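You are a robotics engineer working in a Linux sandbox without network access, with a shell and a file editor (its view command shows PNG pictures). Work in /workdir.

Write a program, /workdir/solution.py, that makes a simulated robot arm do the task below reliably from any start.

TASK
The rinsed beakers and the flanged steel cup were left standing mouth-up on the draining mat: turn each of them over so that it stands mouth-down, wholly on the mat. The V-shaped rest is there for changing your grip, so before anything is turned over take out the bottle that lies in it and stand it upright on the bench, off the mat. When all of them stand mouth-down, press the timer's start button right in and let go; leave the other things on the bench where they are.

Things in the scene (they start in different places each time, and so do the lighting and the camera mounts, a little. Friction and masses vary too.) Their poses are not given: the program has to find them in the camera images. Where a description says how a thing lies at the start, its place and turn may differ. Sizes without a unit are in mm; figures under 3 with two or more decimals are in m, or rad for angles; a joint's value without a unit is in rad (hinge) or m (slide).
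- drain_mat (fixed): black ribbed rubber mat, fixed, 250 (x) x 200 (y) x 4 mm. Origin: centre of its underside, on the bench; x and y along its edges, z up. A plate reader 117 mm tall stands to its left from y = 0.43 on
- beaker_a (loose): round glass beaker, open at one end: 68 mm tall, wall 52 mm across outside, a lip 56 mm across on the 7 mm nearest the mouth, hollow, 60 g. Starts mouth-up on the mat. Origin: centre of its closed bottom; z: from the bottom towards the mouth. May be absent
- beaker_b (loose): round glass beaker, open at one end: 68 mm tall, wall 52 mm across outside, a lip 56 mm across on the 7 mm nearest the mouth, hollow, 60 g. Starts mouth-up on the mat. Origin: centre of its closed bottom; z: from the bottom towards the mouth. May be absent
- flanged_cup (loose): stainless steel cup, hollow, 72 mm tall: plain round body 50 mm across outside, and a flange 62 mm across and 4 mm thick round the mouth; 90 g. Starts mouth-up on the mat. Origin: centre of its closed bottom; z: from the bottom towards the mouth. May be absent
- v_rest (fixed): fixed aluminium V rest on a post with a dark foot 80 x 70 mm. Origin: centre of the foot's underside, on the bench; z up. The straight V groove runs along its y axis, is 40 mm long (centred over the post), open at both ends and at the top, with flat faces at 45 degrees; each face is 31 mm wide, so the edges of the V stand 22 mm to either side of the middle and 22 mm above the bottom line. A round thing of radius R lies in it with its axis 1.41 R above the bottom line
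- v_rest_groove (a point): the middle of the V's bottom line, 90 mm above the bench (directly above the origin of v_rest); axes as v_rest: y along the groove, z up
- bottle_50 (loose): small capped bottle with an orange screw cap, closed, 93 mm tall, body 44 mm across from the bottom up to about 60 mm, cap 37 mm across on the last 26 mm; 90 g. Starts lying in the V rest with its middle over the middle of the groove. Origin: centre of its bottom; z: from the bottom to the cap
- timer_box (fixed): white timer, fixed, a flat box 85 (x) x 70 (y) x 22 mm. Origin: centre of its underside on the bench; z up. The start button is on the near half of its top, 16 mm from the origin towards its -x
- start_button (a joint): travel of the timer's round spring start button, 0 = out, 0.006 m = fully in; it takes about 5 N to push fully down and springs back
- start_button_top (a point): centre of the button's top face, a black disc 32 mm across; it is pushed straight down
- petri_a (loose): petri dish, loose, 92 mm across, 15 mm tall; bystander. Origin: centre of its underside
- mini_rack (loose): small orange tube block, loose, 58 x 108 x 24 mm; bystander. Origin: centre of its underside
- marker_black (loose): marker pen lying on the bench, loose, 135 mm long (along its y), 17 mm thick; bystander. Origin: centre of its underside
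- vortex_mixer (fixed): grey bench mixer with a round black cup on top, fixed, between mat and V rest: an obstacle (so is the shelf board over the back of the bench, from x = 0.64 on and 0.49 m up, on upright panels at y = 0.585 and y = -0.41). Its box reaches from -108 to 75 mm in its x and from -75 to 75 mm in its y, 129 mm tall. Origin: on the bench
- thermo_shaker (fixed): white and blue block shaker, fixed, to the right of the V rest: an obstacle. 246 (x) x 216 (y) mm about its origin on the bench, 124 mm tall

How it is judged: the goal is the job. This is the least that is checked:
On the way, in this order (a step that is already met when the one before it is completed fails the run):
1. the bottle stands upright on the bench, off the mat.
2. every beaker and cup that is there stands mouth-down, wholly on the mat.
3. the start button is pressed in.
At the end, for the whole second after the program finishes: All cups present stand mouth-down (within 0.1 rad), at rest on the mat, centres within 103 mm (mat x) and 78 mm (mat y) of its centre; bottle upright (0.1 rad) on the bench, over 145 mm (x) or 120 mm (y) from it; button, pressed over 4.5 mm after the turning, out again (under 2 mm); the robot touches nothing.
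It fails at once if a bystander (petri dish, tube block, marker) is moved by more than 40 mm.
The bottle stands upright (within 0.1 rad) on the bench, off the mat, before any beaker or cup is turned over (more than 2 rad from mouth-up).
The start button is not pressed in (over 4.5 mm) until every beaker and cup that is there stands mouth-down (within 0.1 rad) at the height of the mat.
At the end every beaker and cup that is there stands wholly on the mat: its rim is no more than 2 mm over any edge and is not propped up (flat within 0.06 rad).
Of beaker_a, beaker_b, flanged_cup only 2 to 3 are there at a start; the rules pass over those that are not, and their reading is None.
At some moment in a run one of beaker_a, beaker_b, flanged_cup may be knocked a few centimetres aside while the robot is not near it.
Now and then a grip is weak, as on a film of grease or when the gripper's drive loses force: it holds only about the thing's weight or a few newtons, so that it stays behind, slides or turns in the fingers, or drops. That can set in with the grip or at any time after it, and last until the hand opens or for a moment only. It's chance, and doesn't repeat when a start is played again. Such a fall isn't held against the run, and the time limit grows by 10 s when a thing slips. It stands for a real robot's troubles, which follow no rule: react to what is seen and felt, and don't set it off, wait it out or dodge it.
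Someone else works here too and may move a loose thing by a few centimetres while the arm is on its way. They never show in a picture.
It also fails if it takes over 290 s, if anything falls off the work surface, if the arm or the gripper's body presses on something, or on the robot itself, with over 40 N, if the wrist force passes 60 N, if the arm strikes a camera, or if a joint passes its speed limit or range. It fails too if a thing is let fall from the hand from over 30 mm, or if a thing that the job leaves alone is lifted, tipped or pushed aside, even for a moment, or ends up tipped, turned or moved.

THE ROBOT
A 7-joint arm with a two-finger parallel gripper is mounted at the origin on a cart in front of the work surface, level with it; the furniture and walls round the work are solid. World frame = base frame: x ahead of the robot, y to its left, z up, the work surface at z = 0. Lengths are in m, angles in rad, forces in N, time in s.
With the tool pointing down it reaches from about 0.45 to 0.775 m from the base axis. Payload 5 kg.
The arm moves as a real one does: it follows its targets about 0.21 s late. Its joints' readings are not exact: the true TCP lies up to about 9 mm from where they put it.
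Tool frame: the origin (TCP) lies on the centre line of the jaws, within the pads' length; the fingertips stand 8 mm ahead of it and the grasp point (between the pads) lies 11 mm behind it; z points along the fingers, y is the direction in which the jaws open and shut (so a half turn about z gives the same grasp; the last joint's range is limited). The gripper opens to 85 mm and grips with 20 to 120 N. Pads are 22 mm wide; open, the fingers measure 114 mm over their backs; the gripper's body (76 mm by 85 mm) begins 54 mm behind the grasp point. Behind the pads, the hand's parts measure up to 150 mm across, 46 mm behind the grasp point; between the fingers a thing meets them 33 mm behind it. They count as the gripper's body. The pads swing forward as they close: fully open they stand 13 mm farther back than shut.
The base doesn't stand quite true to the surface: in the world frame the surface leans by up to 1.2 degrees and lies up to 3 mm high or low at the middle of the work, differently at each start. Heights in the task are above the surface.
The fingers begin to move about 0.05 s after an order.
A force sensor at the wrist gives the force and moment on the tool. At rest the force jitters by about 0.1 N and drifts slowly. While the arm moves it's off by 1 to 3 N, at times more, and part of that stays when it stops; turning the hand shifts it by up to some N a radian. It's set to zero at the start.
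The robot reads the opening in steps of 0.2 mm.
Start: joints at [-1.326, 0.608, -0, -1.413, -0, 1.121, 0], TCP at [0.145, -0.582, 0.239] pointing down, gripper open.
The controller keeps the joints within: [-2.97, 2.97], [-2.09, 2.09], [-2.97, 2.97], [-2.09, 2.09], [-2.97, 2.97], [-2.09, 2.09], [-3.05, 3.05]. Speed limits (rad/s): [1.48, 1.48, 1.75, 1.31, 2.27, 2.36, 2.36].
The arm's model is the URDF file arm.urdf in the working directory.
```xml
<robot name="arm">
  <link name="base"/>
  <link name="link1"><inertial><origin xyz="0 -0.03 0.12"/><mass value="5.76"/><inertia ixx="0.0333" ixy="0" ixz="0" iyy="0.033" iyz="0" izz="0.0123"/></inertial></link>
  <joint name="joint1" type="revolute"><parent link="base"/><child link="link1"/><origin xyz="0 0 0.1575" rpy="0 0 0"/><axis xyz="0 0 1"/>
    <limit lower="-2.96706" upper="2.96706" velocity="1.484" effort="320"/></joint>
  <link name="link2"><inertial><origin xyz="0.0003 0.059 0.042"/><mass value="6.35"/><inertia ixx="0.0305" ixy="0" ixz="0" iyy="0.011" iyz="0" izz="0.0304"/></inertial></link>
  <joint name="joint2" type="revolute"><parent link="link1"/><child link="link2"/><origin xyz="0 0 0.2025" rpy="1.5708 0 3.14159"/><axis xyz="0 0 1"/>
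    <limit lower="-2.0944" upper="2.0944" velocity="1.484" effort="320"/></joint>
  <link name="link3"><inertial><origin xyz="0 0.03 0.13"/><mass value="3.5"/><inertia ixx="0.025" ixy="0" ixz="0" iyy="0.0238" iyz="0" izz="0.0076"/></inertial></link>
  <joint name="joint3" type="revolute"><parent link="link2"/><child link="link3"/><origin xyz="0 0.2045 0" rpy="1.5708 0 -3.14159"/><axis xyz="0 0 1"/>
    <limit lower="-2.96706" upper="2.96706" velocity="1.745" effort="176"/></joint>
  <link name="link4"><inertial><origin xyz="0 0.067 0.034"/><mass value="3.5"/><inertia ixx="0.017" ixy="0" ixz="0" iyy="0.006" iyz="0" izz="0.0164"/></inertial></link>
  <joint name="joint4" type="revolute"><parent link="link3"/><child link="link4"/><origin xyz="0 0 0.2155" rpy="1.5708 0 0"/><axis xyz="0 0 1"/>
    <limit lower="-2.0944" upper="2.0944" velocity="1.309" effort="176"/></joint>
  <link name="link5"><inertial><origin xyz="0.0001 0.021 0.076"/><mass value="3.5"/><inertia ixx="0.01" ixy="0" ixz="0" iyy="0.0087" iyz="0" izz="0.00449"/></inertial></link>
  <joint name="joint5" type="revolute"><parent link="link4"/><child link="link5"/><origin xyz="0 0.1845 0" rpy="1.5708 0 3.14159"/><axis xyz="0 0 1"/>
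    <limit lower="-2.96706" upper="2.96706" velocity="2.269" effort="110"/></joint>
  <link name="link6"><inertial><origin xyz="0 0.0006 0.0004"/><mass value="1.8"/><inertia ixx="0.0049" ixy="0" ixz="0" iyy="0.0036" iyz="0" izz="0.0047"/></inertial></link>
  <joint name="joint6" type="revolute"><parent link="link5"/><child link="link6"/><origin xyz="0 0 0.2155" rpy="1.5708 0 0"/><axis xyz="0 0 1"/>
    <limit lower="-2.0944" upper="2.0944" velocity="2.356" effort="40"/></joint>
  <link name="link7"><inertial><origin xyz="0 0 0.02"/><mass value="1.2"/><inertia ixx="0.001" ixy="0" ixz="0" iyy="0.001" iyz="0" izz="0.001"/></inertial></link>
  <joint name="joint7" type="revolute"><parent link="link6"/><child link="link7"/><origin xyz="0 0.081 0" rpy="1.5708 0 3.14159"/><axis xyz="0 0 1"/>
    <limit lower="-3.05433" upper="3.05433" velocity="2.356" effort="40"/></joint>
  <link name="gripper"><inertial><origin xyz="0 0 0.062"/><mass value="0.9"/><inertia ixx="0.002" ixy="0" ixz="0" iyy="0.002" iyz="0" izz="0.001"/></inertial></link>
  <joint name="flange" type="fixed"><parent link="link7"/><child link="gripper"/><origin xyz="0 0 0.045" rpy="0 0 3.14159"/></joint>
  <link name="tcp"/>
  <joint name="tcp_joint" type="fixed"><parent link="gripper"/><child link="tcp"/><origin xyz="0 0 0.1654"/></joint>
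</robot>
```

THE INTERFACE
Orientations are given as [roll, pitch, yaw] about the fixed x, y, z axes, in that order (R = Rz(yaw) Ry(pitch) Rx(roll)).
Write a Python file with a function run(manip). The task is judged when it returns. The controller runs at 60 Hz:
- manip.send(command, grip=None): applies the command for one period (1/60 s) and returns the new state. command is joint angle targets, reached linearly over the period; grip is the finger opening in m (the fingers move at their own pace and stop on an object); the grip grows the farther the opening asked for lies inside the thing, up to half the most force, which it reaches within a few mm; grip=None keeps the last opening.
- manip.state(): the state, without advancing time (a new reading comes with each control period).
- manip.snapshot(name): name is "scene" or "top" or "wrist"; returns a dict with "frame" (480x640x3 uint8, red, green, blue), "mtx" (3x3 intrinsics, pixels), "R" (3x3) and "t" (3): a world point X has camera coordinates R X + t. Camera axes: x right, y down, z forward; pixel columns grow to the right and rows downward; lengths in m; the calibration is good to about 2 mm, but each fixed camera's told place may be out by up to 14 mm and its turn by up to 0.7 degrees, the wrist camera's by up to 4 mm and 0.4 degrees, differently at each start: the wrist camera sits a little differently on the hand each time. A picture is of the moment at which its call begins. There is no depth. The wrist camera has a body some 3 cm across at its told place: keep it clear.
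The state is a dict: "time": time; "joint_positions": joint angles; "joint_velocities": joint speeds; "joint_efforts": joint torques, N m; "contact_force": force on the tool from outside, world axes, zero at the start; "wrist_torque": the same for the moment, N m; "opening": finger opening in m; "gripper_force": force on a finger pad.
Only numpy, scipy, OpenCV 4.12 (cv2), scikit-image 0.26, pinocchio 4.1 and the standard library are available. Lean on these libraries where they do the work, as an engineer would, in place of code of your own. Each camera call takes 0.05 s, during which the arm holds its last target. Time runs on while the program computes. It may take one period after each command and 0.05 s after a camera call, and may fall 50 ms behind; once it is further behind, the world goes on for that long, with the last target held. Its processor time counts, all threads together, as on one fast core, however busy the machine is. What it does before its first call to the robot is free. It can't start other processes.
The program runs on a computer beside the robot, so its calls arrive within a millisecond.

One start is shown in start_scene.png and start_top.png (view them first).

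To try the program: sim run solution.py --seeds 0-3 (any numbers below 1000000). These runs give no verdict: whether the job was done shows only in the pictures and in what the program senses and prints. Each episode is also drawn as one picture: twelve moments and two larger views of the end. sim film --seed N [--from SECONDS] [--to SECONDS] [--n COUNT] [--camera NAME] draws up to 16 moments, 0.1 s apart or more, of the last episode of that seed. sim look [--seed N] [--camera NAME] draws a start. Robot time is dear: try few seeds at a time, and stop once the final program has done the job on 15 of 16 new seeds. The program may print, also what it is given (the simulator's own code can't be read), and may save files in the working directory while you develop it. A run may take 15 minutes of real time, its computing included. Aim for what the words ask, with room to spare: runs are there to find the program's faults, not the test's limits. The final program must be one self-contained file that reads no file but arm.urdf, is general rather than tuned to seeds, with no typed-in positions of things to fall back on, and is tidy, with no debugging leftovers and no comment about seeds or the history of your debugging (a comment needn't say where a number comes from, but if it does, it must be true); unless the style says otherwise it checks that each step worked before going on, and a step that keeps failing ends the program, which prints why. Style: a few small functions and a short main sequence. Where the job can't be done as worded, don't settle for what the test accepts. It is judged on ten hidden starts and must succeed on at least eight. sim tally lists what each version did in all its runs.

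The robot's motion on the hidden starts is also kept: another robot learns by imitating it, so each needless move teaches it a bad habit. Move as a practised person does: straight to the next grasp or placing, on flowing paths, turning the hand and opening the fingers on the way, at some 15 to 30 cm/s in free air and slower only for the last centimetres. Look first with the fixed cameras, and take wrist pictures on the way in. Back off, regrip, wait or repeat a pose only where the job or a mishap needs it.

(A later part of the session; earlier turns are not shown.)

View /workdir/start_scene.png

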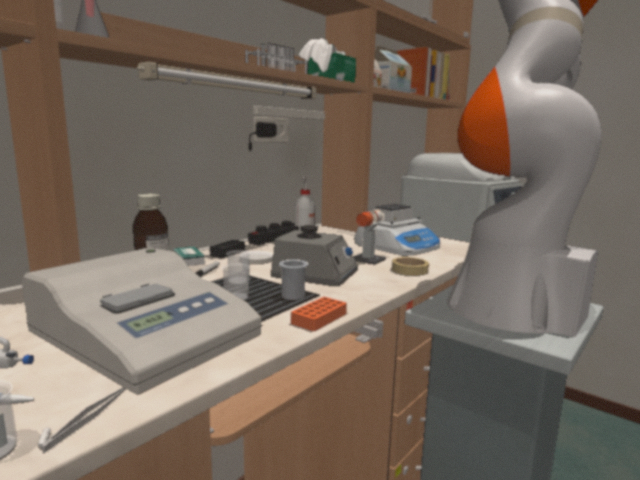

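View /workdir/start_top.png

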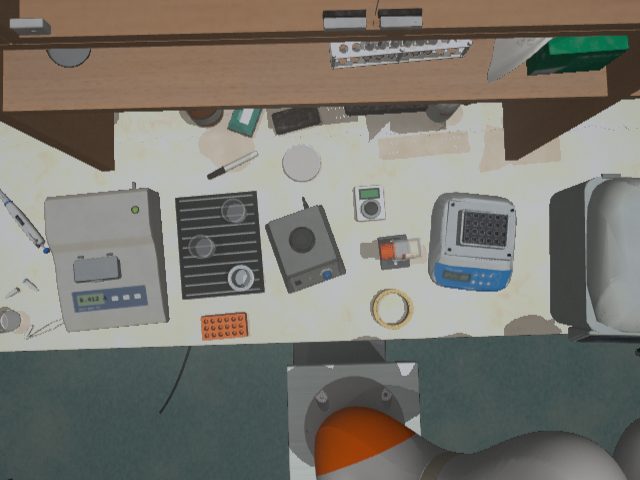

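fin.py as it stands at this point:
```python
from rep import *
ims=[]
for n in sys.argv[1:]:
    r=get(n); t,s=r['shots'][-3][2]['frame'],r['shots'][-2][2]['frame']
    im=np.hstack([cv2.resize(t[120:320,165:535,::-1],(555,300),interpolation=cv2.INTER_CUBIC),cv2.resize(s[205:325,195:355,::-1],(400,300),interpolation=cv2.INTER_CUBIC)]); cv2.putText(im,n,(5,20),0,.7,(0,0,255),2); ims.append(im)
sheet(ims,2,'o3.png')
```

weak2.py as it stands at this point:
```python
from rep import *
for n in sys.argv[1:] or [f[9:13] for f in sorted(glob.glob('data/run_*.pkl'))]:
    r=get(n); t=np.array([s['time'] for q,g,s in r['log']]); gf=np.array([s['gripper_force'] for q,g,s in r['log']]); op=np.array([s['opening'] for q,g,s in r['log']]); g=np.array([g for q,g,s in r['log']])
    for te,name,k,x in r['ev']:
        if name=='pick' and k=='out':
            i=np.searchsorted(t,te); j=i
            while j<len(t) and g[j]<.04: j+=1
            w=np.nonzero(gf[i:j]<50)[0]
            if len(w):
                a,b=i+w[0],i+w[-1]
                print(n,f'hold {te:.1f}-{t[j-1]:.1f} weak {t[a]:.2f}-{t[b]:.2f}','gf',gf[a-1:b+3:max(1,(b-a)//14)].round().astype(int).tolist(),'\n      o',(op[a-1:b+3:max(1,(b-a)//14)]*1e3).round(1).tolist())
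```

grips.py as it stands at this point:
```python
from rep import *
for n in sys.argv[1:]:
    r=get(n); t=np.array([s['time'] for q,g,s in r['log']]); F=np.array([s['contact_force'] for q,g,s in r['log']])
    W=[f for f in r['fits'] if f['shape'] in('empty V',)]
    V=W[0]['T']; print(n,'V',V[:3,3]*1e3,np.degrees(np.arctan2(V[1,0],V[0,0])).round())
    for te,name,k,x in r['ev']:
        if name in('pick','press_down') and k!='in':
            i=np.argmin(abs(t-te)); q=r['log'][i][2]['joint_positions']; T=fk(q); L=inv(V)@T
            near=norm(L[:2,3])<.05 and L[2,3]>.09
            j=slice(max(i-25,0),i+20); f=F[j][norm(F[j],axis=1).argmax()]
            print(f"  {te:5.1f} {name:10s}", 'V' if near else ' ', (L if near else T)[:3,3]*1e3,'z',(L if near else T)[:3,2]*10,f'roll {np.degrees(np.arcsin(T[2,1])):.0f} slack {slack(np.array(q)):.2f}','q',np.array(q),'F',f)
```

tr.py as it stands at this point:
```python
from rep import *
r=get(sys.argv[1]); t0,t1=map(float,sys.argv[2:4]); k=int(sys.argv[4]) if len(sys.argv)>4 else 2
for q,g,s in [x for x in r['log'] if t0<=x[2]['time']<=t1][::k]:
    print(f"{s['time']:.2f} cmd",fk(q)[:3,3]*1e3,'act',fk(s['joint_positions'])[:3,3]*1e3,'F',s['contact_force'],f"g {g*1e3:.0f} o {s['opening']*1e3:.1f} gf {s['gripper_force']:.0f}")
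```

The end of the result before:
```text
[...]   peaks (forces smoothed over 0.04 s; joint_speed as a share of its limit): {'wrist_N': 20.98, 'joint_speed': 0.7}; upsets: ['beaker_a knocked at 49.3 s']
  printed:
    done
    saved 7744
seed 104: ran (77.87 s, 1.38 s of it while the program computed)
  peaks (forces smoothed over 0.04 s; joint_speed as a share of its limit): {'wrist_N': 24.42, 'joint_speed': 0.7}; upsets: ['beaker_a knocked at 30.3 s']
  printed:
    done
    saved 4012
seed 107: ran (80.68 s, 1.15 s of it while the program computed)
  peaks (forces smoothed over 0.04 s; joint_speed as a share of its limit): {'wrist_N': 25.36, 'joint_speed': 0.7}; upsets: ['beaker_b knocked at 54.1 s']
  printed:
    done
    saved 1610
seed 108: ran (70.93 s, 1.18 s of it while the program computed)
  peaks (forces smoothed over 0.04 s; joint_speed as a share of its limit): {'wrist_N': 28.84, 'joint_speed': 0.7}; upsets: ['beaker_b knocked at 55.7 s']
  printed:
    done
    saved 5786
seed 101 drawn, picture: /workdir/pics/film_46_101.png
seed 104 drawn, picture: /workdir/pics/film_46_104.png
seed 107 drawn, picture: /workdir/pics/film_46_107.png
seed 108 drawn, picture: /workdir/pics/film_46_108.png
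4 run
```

```bash
cd /workdir && python fin.py 7744 4012 1610 5786; python weak2.py 7744 4012 1610 5786 | grep hold | cut -c1-130; python rep.py 1610 44 90 | cut -c1-130 | grep -v "top "; python rep.py 5786 44 90 | cut -c1-130| grep -v "top "
```

View /workdir/o3.png

```text
7744 hold 15.1-19.4 weak 15.26-15.34 gf [67, 30, 22, 10, 8, 5, 47, 70, 70] 
7744 hold 42.7-47.8 weak 42.76-47.74 gf [61, 25, 25, 25, 25, 25, 25, 25, 25, 25, 25, 25, 25, 25, 25] 
4012 hold 40.4-45.0 weak 40.48-40.60 gf [68, 30, 22, 12, 10, 8, 8, 7, 7, 71, 70] 
4012 hold 59.5-64.1 weak 59.61-59.73 gf [62, 32, 29, 22, 21, 20, 20, 19, 19, 60, 64] 
5786 hold 60.1-64.2 weak 60.10-60.33 gf [64, 40, 45, 45, 45, 26, 20, 17, 16, 15, 14, 14, 14, 14, 14, 14, 70, 70] 
 44.86 check_grip out 0.003463871542201514
 44.86    #17 wrist beaker 0.53 d [ 0.3 -0.5 -2.8] rot [ 1.4  0.4 -0. ] at [538.5 314.5 117.5]
 46.73 press_down out True
 47.02 put_down out 
 47.02    #18 wrist beaker 0.55 d [-0.4  1.  -0.3] rot [0. 0. 0.] at [553.  269.1  38. ]
 50.83    #19 wrist beaker 0.52 d [-0.2 -7.4 -3.6] rot [0. 0. 0.] at [458.4 342.5  36.7]
 50.83    #19 wrist steel cup 0.73 d [-2.  -6.3 -1.6] rot [0. 0. 0.] at [456.5 343.6  38.7]
 52.61 pick out 
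 55.64 check_grip out 0.0005737049524865433
 55.64    #21 wrist steel cup 0.57 d [ 0.6 -0.  -0.6] rot [0. 0. 0.] at [ 514.2 -160.6  216.4]
 55.64    #21 wrist empty V 0.80 d [0.  0.1 0.1] rot [ 0. -0.  0.] at [ 512.8 -120.8    1.9]
 56.91 press_down out True
 57.17 put_down out 
 59.32    #23 wrist steel cup 0.69 d [-0.7 -1.4  0.1] rot [ 0.  0. -0.] at [ 512.1 -122.2  135.1]
 60.93 pick out 
 63.47 check_grip out 0.0005118821895730074
 63.47    #24 wrist steel cup 0.66 d [-0.3 -3.   0.8] rot [-0.9 -0.1 -0. ] at [453.7 303.5 124.6]
 65.25 press_down out True
 65.52 put_down out 
 65.52    #25 wrist steel cup 0.68 d [ 0.3 -2.2 -0.9] rot [0. 0. 0.] at [449.4 357.2  37.8]
 67.00    #26 wrist beaker 0.60 d [ 0.9 -3.4 -1. ] rot [0. 0. 0.] at [571.9 285.9  35.5]
 68.85 pick out 
 72.53 check_grip out 0.00010313663825536452
 72.53    #28 wrist beaker 0.57 d [ 0.3 -0.4  0. ] rot [ 0.2  0.1 -0. ] at [518.9 305.2 120.7]
 73.93 press_down out True
 74.23 put_down out 
 74.23    #29 wrist beaker 0.57 d [0.5 0.  1.6] rot [0. 0. 0.] at [532.8 258.   37.3]
 76.38    #30 wrist timer 0.77 d [ 1.2  2.7 -0. ] rot [ 0.  0. -0.] at [584.7 -17.4   3.4]
 78.47 press_down out True
 79.08 press_button out True
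peaks [(np.float64(9.94), [-5.0, 1.0, 18.0]), (np.float64(16.01), [-6.0, 5.0, 14.0]), (np.float64(20.66), [-6.0, -4.0, 16.0]), (np
 45.00 press_down out True
 45.30 put_down out 
 45.30    #18 wrist beaker 0.55 d [-0.5 -1.6 -2.1] rot [0. 0. 0.] at [521.8 261.1  42.1]
 49.22    #19 wrist beaker 0.51 d [ 3.5 -5.5 -0.2] rot [0. 0. 0.] at [443.4 341.8  45.9]
 49.22    #19 wrist steel cup 0.68 d [-1.6 -5.7 -3.4] rot [0. 0. 0.] at [438.3 341.6  42.8]
 51.03 pick out 
 54.25 check_grip out 0.0009098481124776146
 54.25    #21 wrist steel cup 0.58 d [ 0.  -1.4  0.7] rot [ 1.6 -0.6  0.1] at [ 524.7 -154.6  219.4]
 54.25    #21 wrist empty V 0.76 d [-0.1 -0.2  0.3] rot [ 0.  0. -0.] at [ 546.8 -119.     4.3]
 55.68 press_down out True
 55.95 put_down out 
 58.45    #23 wrist steel cup 0.72 d [-0.7 -1.5  2.5] rot [ 0. -0.  0.] at [ 546.1 -120.5  140. ]
 60.07 pick out 
 62.63 check_grip out 0.0024426704288489547
 62.63    #24 wrist steel cup 0.65 d [-1.2  3.9 -0.5] rot [3.5 0.7 0. ] at [431.8 310.  127.9]
 62.63    #24 wrist steel cup 0.65 d [ 0.1 -0.6 -1.4] rot [-5.  -1.  -0.1] at [432.  311.1 128.5]
 64.21 press_down out True
 64.49 put_down out 
 64.49    #25 wrist steel cup 0.62 d [-4.2  9.2  0.2] rot [0. 0. 0.] at [418.2 367.9  43. ]
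 66.74    #26 wrist timer 0.70 d [ 1.9 -2.  -0.3] rot [ 0.  0. -0.] at [589.4  -1.2   5.4]
 68.75 press_down out True
 69.37 press_button out True
peaks [(np.float64(10.58), [-1.0, -1.0, 19.0]), (np.float64(19.67), [-7.0, -3.0, 19.0]), (np.float64(23.79), [2.0, -12.0, -35.0]),
```

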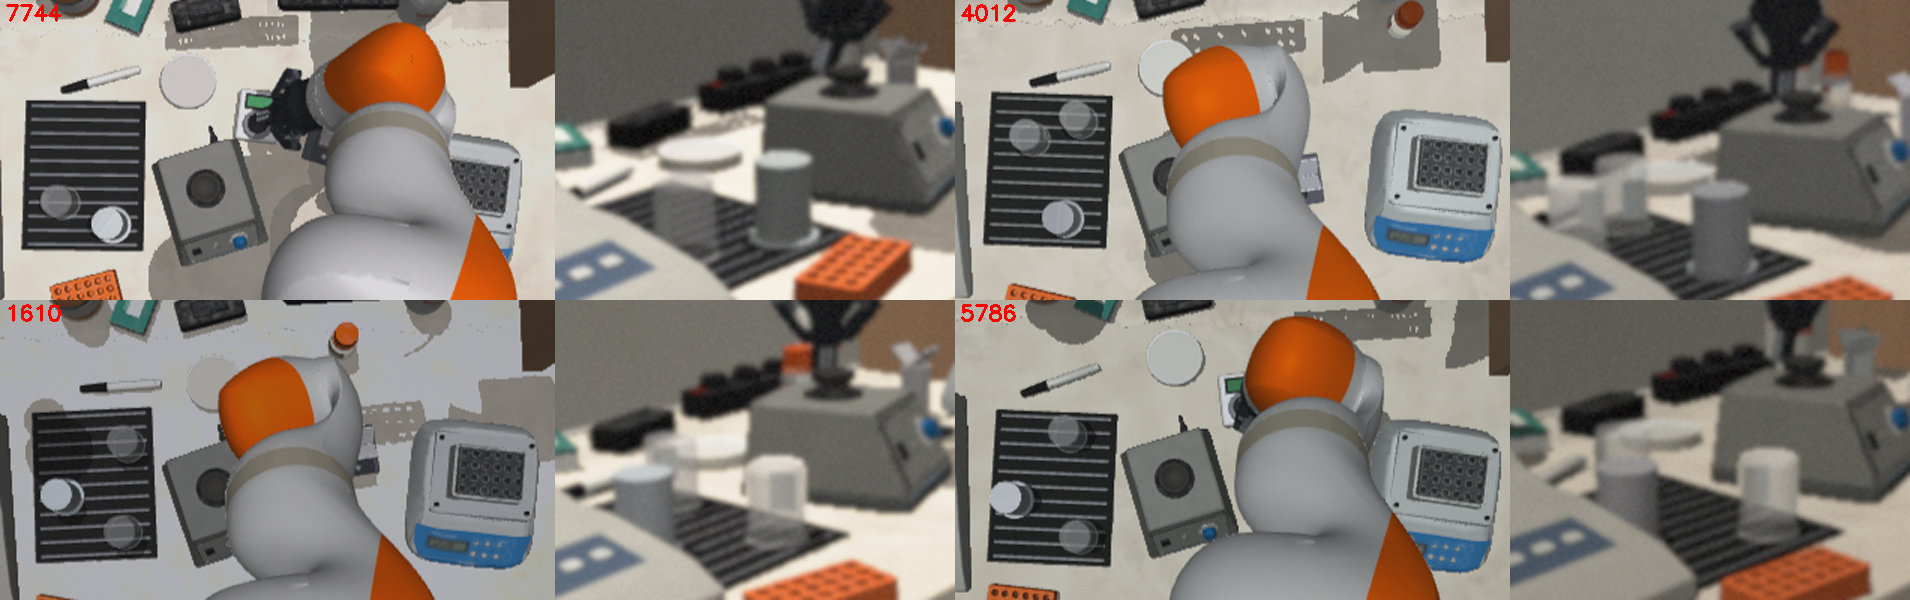

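```bash
cd /workdir && python grips.py 5786 1610 4012; python tr.py 5786 23.2 24.1 2 | cut -c1-140; python rep.py 5786 17 27 | cut -c1-140
```

```bash
cd /workdir && sim film --seed 108 --from 23.0 --to 24.3 --n 8 --camera wrist
```

```text
5786 V [ 547.7 -118.2    4.5] -24.0
    5.6 pick       V [  1.   31.7 119.7] z [ 1.8 -7.1 -6.8] roll 15 slack 0.63 q [ 0.2  0.9  0.  -1.5 -0.8  1.3 -0.4] F [-1.1  2.9  4.4]
   10.5 press_down   [ 439.9 -109.9   78.9] z [-1.2 -7.  -7.1] roll 0 slack 0.23 q [ 0.2  0.8 -0.  -1.9 -0.9  1.   2.6] F [-1.  -0.8 18.7]
   15.1 pick         [355.7 254.6  40.8] z [ 6.6 -5.6 -5. ] roll -0 slack 0.14 q [ 1.2  1.   0.  -1.9 -1.1  1.1  2.9] F [-5.1  2.8  9.3]
   19.6 press_down V [ -0.   -1.5 123.9] z [-0.   5.  -8.7] roll 0 slack 0.42 q [-0.5  0.7 -0.  -1.7  0.7  0.9  1. ] F [-7.4 -3.4 18.7]
   23.6 pick       V [  0.1  16.  122.3] z [ 3.  -5.  -8.1] roll 20 slack 0.39 q [ 0.1  0.7  0.  -1.7 -0.8  0.9 -0.3] F [  2.5 -12.4 -34.6]
   28.1 press_down   [363.8 262.3  60.7] z [ 7.1 -5.  -5. ] roll 0 slack 0.15 q [ 1.2  1.  -0.  -1.9 -1.2  1.1  2.9] F [-5.4 -0.1 17.5]
   31.9 pick         [518.9 259.9  47.4] z [ 1.8 -6.8 -7.1] roll -0 slack 0.58 q [ 0.8  1.1  0.  -1.3 -0.7  1.3  2.5] F [-4.1  5.6 12.6]
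   36.3 press_down V [ -0.6  -1.8 124.8] z [-0.   7.1 -7.1] roll 0 slack 0.44 q [-0.6  0.8 -0.  -1.7  0.9  1.1  0.8] F [-7.6 -3.1 17.1]
   40.7 pick       V [ -0.2  17.  123.7] z [ 2.4 -7.1 -6.6] roll 20 slack 0.55 q [ 0.2  0.9  0.  -1.5 -0.9  1.2 -0.3] F [ -3.1 -15.3 -30.2]
   45.0 press_down   [523.2 259.2  63.2] z [ 1.8 -6.8 -7.1] roll 0 slack 0.60 q [ 0.8  1.1 -0.  -1.3 -0.7  1.3  2.4] F [-3.5 -0.8 15.7]
   51.0 pick         [436.6 342.4  42.1] z [-6.6  2.4 -7.1] roll 0 slack 0.45 q [ 0.4  1.2 -0.  -1.1  0.5  1.5 -2.6] F [ 6.3 -6.4 14.1]
   55.7 press_down V [ -0.6  -0.  131.9] z [-0.   7.1 -7.1] roll -0 slack 0.44 q [-0.6  0.8  0.  -1.7  0.9  1.1  0.8] F [-4.7 -0.8 12.3]
   60.1 pick       V [  0.7  17.9 132.4] z [ 2.4 -7.1 -6.6] roll 20 slack 0.55 q [ 0.2  0.9  0.  -1.5 -0.9  1.2 -0.3] F [-2.   7.5 10.5]
   64.2 press_down   [421.8 362.2  67. ] z [-1.2  7.  -7.1] roll 0 slack 0.24 q [ 0.3  0.9  0.  -1.9  1.3  0.8 -2.5] F [-1.5 -1.4 13.8]
   68.8 press_down   [572.9  -3.1  52.8] z [ 0.8  1.8 -9.8] roll 0 slack 0.43 q [-0.1  0.8 -0.  -1.7  0.3  0.6 -1.5] F [-6.1 -3.1 24.7]
1610 V [ 512.9 -121.1    2.6] 7.0
    5.3 pick       V [  0.9  34.8 119.6] z [ 0.  -6.4 -7.7] roll 0 slack 0.26 q [ 0.2  0.7  0.  -1.8 -0.9  0.9 -0.8] F [2.4 3.7 1.3]
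    9.9 press_down   [ 688.5 -103.1   79. ] z [ 6.6  3.8 -6.4] roll -0 slack 0.42 q [-0.4  0.9  0.  -1.7  1.7  0.7 -2.4] F [-4.8  0.7 17.6]
   16.1 pick         [388.8 254.9  41. ] z [ 6.3 -4.4 -6.4] roll -0 slack 0.13 q [ 1.1  0.9  0.  -2.  -1.3  0.9  2.8] F [-6.4  4.6 14.4]
   20.6 press_down V [ -0.1  -1.  124.9] z [-0.   6.4 -7.7] roll 0 slack 0.66 q [-0.5  0.9 -0.  -1.4  0.6  1.3  0.6] F [-5.8 -3.6 16.4]
   24.8 pick       V [  0.5  20.1 124.3] z [ 0.  -6.4 -7.7] roll 0 slack 0.25 q [ 0.2  0.7  0.  -1.8 -1.   0.9 -0.8] F [-1.1 10.7 13.1]
   29.4 press_down   [391.  262.8  57.4] z [ 6.6 -3.8 -6.4] roll 0 slack 0.08 q [ 1.1  0.9  0.  -2.  -1.3  0.9  2.8] F [-13.8   3.6  30.7]
   33.4 pick         [545.5 271.2  41.5] z [ 2.4 -6.6 -7.1] roll -0 slack 0.65 q [ 0.8  1.1  0.  -1.2 -0.7  1.3  2.4] F [-2.9  4.3 11.5]
   37.8 press_down V [  0.   -0.7 125.5] z [ 0.6  7.1 -7. ] roll -5 slack 0.65 q [-0.6  0.9  0.  -1.4  0.6  1.4  0.5] F [-5.6 -4.6 17.5]
   41.9 pick       V [  0.6  20.1 123.9] z [ 0.  -6.4 -7.7] roll 0 slack 0.25 q [ 0.2  0.7  0.  -1.8 -1.   0.9 -0.8] F [-3.  11.1 13.9]
   46.7 press_down   [554.4 264.5  57.1] z [ 2.  -7.4 -6.4] roll -0 slack 0.63 q [ 0.8  1.2  0.  -1.1 -0.7  1.4  2.4] F [-4.8  5.4 18.1]
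   52.6 pick         [455.1 344.7  37.9] z [-5.8  4.1 -7.1] roll 0 slack 0.54 q [ 0.3  1.2 -0.  -1.2  0.6  1.3 -2.5] F [ 4.7 -4.5 14.5]
   56.9 press_down V [  0.1   1.3 133.2] z [ 0.6  7.1 -7. ] roll -5 slack 0.64 q [-0.6  0.9  0.  -1.5  0.6  1.4  0.5] F [-2.5 -4.5 18.1]
   60.9 pick       V [ -0.3  19.7 129.3] z [ 0.  -7.1 -7.1] roll 0 slack 0.25 q [ 0.2  0.7  0.  -1.8 -1.   1.  -0.7] F [4.9 6.5 9.6]
   65.2 press_down   [448.8 363.1  57.6] z [-0.6  7.  -7.1] roll -0 slack 0.27 q [ 0.3  0.9  0.  -1.8  1.4  0.8 -2.5] F [-0.6 -2.5 19.6]
   68.8 pick         [572.2 289.6  54.1] z [ 0.6  7.  -7.1] roll 0 slack 0.49 q [ 0.2  1.   0.  -1.6  1.2  0.8 -2.3] F [-3.4 -3.  11. ]
   73.9 press_down   [533.2 254.7  56.9] z [ 1.8 -6.8 -7.1] roll -0 slack 0.61 q [ 0.8  1.1  0.  -1.2 -0.7  1.3  2.4] F [-4.6  7.4 19.8]
   78.5 press_down   [567.9 -13.   49.1] z [ 1.6 -1.1 -9.8] roll -0 slack 0.27 q [ 0.   0.8 -0.  -1.8 -0.3  0.5  0.9] F [-7.4  2.1 27.4]
4012 V [450.1 -96.6  -0.1] 8.0
    5.3 pick       V [  2.6  34.3 119.1] z [-0.  -6.4 -7.7] roll 0 slack 0.09 q [ 0.3  0.6 -0.  -2.  -1.   0.9 -0.6] F [-4.9  2.6  4. ]
   10.6 press_down   [ 699.6 -264.    75.2] z [ 5.9 -4.9 -6.4] roll 0 slack 0.25 q [-0.2  0.9 -0.  -1.7 -2.2  0.5  2.6] F [ 0.4  1.1 10.4]
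   15.7 pick         [557.  266.3  42.6] z [ 6.1 -3.5 -7.1] roll -0 slack 0.39 q [ 0.8  1.   0.  -1.7 -1.3  0.8  2.4] F [-8.1  2.3 16. ]
   20.1 press_down V [ -0.   -0.8 123.3] z [-0.   7.1 -7.1] roll 0 slack 0.48 q [-0.6  0.8  0.  -1.6  0.6  1.3  0.5] F [-1.7 -5.1 21.6]
   24.2 pick       V [  2.   18.1 122.7] z [-0.  -6.4 -7.7] roll 0 slack 0.08 q [ 0.2  0.6  0.  -2.  -1.   0.9 -0.7] F [-6.2  8.  13.4]
   28.6 press_down   [555.8 260.5  58.9] z [ 6.3 -4.4 -6.4] roll -0 slack 0.42 q [ 0.8  1.  -0.  -1.7 -1.3  0.9  2.5] F [ 0.5 -1.2 12.4]
   32.2 pick         [390.2 273.9  42.7] z [ 7.1 -4.1 -5.7] roll -0 slack 0.14 q [ 1.1  1.   0.  -2.  -1.3  1.   2.9] F [-7.4  1.9 13.3]
   36.5 press_down V [  0.2   1.8 132. ] z [-0.   5.7 -8.2] roll 0 slack 0.39 q [-0.5  0.7 -0.  -1.7  0.5  1.2  0.6] F [-6.2 -4.1 19.8]
   40.4 pick       V [  1.1  21.1 131.2] z [-0.  -6.4 -7.7] roll 0 slack 0.08 q [ 0.3  0.6  0.  -2.  -1.   0.9 -0.7] F [-7.1  9.3 14.9]
   45.0 press_down   [394.  289.1  66. ] z [ 5.9 -4.9 -6.4] roll 0 slack 0.26 q [ 1.1  0.9 -0.  -1.8 -1.1  1.   2.7] F [ 0.2 -0.9 16.3]
   51.0 pick         [485.9 360.3  42. ] z [-4.1  5.8 -7.1] roll 0 slack 0.65 q [ 0.3  1.1 -0.  -1.3  0.8  1.2 -2.4] F [-0.3 -6.  11.2]
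   55.4 press_down V [ -0.3  -0.6 124.7] z [-0.   7.1 -7.1] roll 0 slack 0.48 q [-0.6  0.8 -0.  -1.6  0.6  1.3  0.5] F [-3.3 -6.3 22.7]
   59.5 pick       V [  1.8  18.  122.9] z [-0.  -6.4 -7.7] roll 0 slack 0.08 q [ 0.2  0.6  0.  -2.  -1.   0.9 -0.7] F [-6.3  9.5 15.3]
   64.1 press_down   [521.3 340.4  61.7] z [ 7.6 -0.7 -6.4] roll -0 slack 0.20 q [ 0.9  0.9 -0.  -1.9 -1.9  0.7  2.7] F [1.1 0.3 9.3]
   67.8 pick         [586.5 248.1  58.4] z [ 5.  -5.  -7.1] roll -0 slack 0.59 q [ 0.7  1.  -0.  -1.5 -1.1  0.9  2.3] F [-2.9  1.7  8.7]
   71.2 press_down   [554.  260.3  58.3] z [ 5.8 -4.1 -7.1] roll 0 slack 0.42 q [ 0.8  0.9 -0.  -1.7 -1.2  0.8  2.4] F [-11.4   2.   26.5]
   75.6 press_down   [570.4   0.7  47.4] z [ 1.7 -1.  -9.8] roll -0 slack 0.25 q [ 0.1  0.8  0.  -1.8 -0.3  0.5  0.8] F [-8.2  2.3 27. ]
23.21 cmd [ 554.6 -104.3  126.5] act [ 554.6 -104.5  125.9] F [-0.7 -0.7  0. ] g 67 o 70.8 gf 0
23.24 cmd [ 554.6 -104.3  126.5] act [ 554.6 -104.4  126. ] F [-0.5 -0.7  0. ] g 64 o 68.3 gf 0
23.27 cmd [ 554.6 -104.3  126.5] act [ 554.6 -104.4  126.1] F [-0.8 -1.   0.3] g 62 o 66.1 gf 0
23.31 cmd [ 554.6 -104.3  126.5] act [ 554.6 -104.4  126.2] F [-0.6 -0.9 -0. ] g 60 o 63.7 gf 0
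23.34 cmd [ 554.6 -104.3  126.5] act [ 554.6 -104.4  126.3] F [-0.5 -1.2  0.1] g 57 o 61.4 gf 0
23.38 cmd [ 554.6 -104.3  126.5] act [ 554.6 -104.3  126.3] F [-0.7 -1.2  0.2] g 55 o 59.0 gf 0
23.41 cmd [ 554.6 -104.3  126.5] act [ 554.6 -104.3  126.4] F [-0.7 -1.1  0.1] g 53 o 56.7 gf 0
23.44 cmd [ 554.6 -104.3  126.5] act [ 554.5 -104.3  126.4] F [-9.2  6.3  2.6] g 50 o 54.5 gf 5
23.48 cmd [ 554.6 -104.3  126.5] act [ 554.2 -104.   126.3] F [-9.7 10.6 10.2] g 48 o 52.4 gf 22
23.51 cmd [ 554.6 -104.3  126.5] act [ 554.3 -103.8  126.5] F [-11.9  15.1  22.7] g 34 o 50.7 gf 58
23.54 cmd [ 554.6 -104.3  126.5] act [ 554.4 -103.7  126.7] F [-12.   13.7  20.4] g 34 o 50.5 gf 58
23.57 cmd [ 554.6 -104.3  126.5] act [ 554.4 -103.7  126.8] F [-12.1  13.7  20.2] g 34 o 50.3 gf 58
23.61 cmd [ 554.6 -104.3  126.5] act [ 554.4 -103.7  126.8] F [-12.   13.5  20. ] g 34 o 50.3 gf 58
23.64 cmd [ 554.5 -103.3  128.6] act [ 554.5 -103.7  126.8] F [-11.9  13.5  19.8] g 34 o 50.3 gf 58
23.68 cmd [ 554.3 -102.2  131.1] act [ 554.4 -103.7  126.8] F [-11.1  12.8  18.3] g 34 o 50.3 gf 58
23.71 cmd [ 554.2 -100.7  134.2] act [ 554.4 -103.6  127. ] F [-9.2  9.1 10.3] g 34 o 50.2 gf 59
23.74 cmd [554.  -99.  137.9] act [ 554.3 -103.4  127.4] F [-5.3  2.1 -4.9] g 34 o 49.8 gf 62
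23.77 cmd [553.8 -97.1 142.2] act [ 554.2 -103.1  128.1] F [  0.8  -8.2 -26.9] g 34 o 49.3 gf 66
23.81 cmd [553.5 -94.9 147. ] act [ 554.  -102.7  129.2] F [ -3.1 -12.3 -31.9] g 34 o 49.0 gf 67
23.84 cmd [553.3 -92.5 152.4] act [ 553.3 -102.   131. ] F [-15.    0.2 -19.1] g 34 o 48.8 gf 66
23.88 cmd [553.  -89.7 158.3] act [ 553.2 -100.8  133.7] F [ 0.1 -1.9 -0.5] g 34 o 48.8 gf 66
23.91 cmd [552.7 -86.8 164.8] act [553.6 -99.4 137.2] F [ 0.1 -2.  -0.9] g 34 o 48.8 gf 66
23.94 cmd [552.3 -83.5 171.9] act [553.7 -97.7 141. ] F [-0.3 -1.5 -0.9] g 34 o 48.8 gf 66
23.98 cmd [551.9 -80.  179.5] act [553.6 -95.8 145.3] F [-1.5 -1.7 -1.7] g 34 o 48.8 gf 66
24.01 cmd [551.  -75.6 187.3] act [553.5 -93.7 150.1] F [-1.9 -1.2 -1.7] g 34 o 48.8 gf 66
24.04 cmd [548.4 -69.4 193.7] act [553.3 -91.2 155.5] F [-1.5 -1.8 -1.2] g 34 o 48.8 gf 66
24.07 cmd [544.9 -62.3 198.4] act [553.  -88.5 161.3] F [-1.2 -1.9 -1.4] g 34 o 48.8 gf 66
 18.10 check_grip out 0.00017171432098100366
 18.10    #7 wrist beaker 0.58 d [-1.3 -2.9  1.7] rot [ 0.3 -0.1  0. ] at [ 530.5 -144.5  228.9]
 18.10    #7 wrist empty V 0.74 d [-1.9 -0.9 -1.2] rot [ 0.  0. -0.] at [ 547.7 -118.2    4.5]
 19.62 press_down out True
 19.92 put_down out 
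 19.92    #8 top bottle 0.75 d [1.9 6.8 0. ] rot [0. 0. 0.] at [ 442.  -103.1   48.9]
 19.92    #8 top steel cup 0.68 d [-0.  0.  0.] rot [0. 0. 0.] at [437.5 346.8  39. ]
 19.92    #8 top beaker 0.65 d [-0.1 -0.1  0. ] rot [0. 0. 0.] at [515.4 260.4  39. ]
 21.89    #9 wrist beaker 0.58 d [-2.6 -3.1 -0.5] rot [ 0. -0.  0.] at [ 545.2 -121.3  130.7]
 23.61 pick out 
 26.51 check_grip out 0.00417224808176592
 26.51    #10 wrist beaker 0.57 d [ 2.1 -0.8 -3.6] rot [ 0.7  1.  -0. ] at [315.9 294.4 107. ]
peaks [(np.float64(10.58), [-1.0, -1.0, 19.0]), (np.float64(19.67), [-7.0, -3.0, 19.0]), (np.float64(23.79), [2.0, -12.0, -35.0]), (np.float
```

```text
picture: /workdir/pics/part_2_108.png
```

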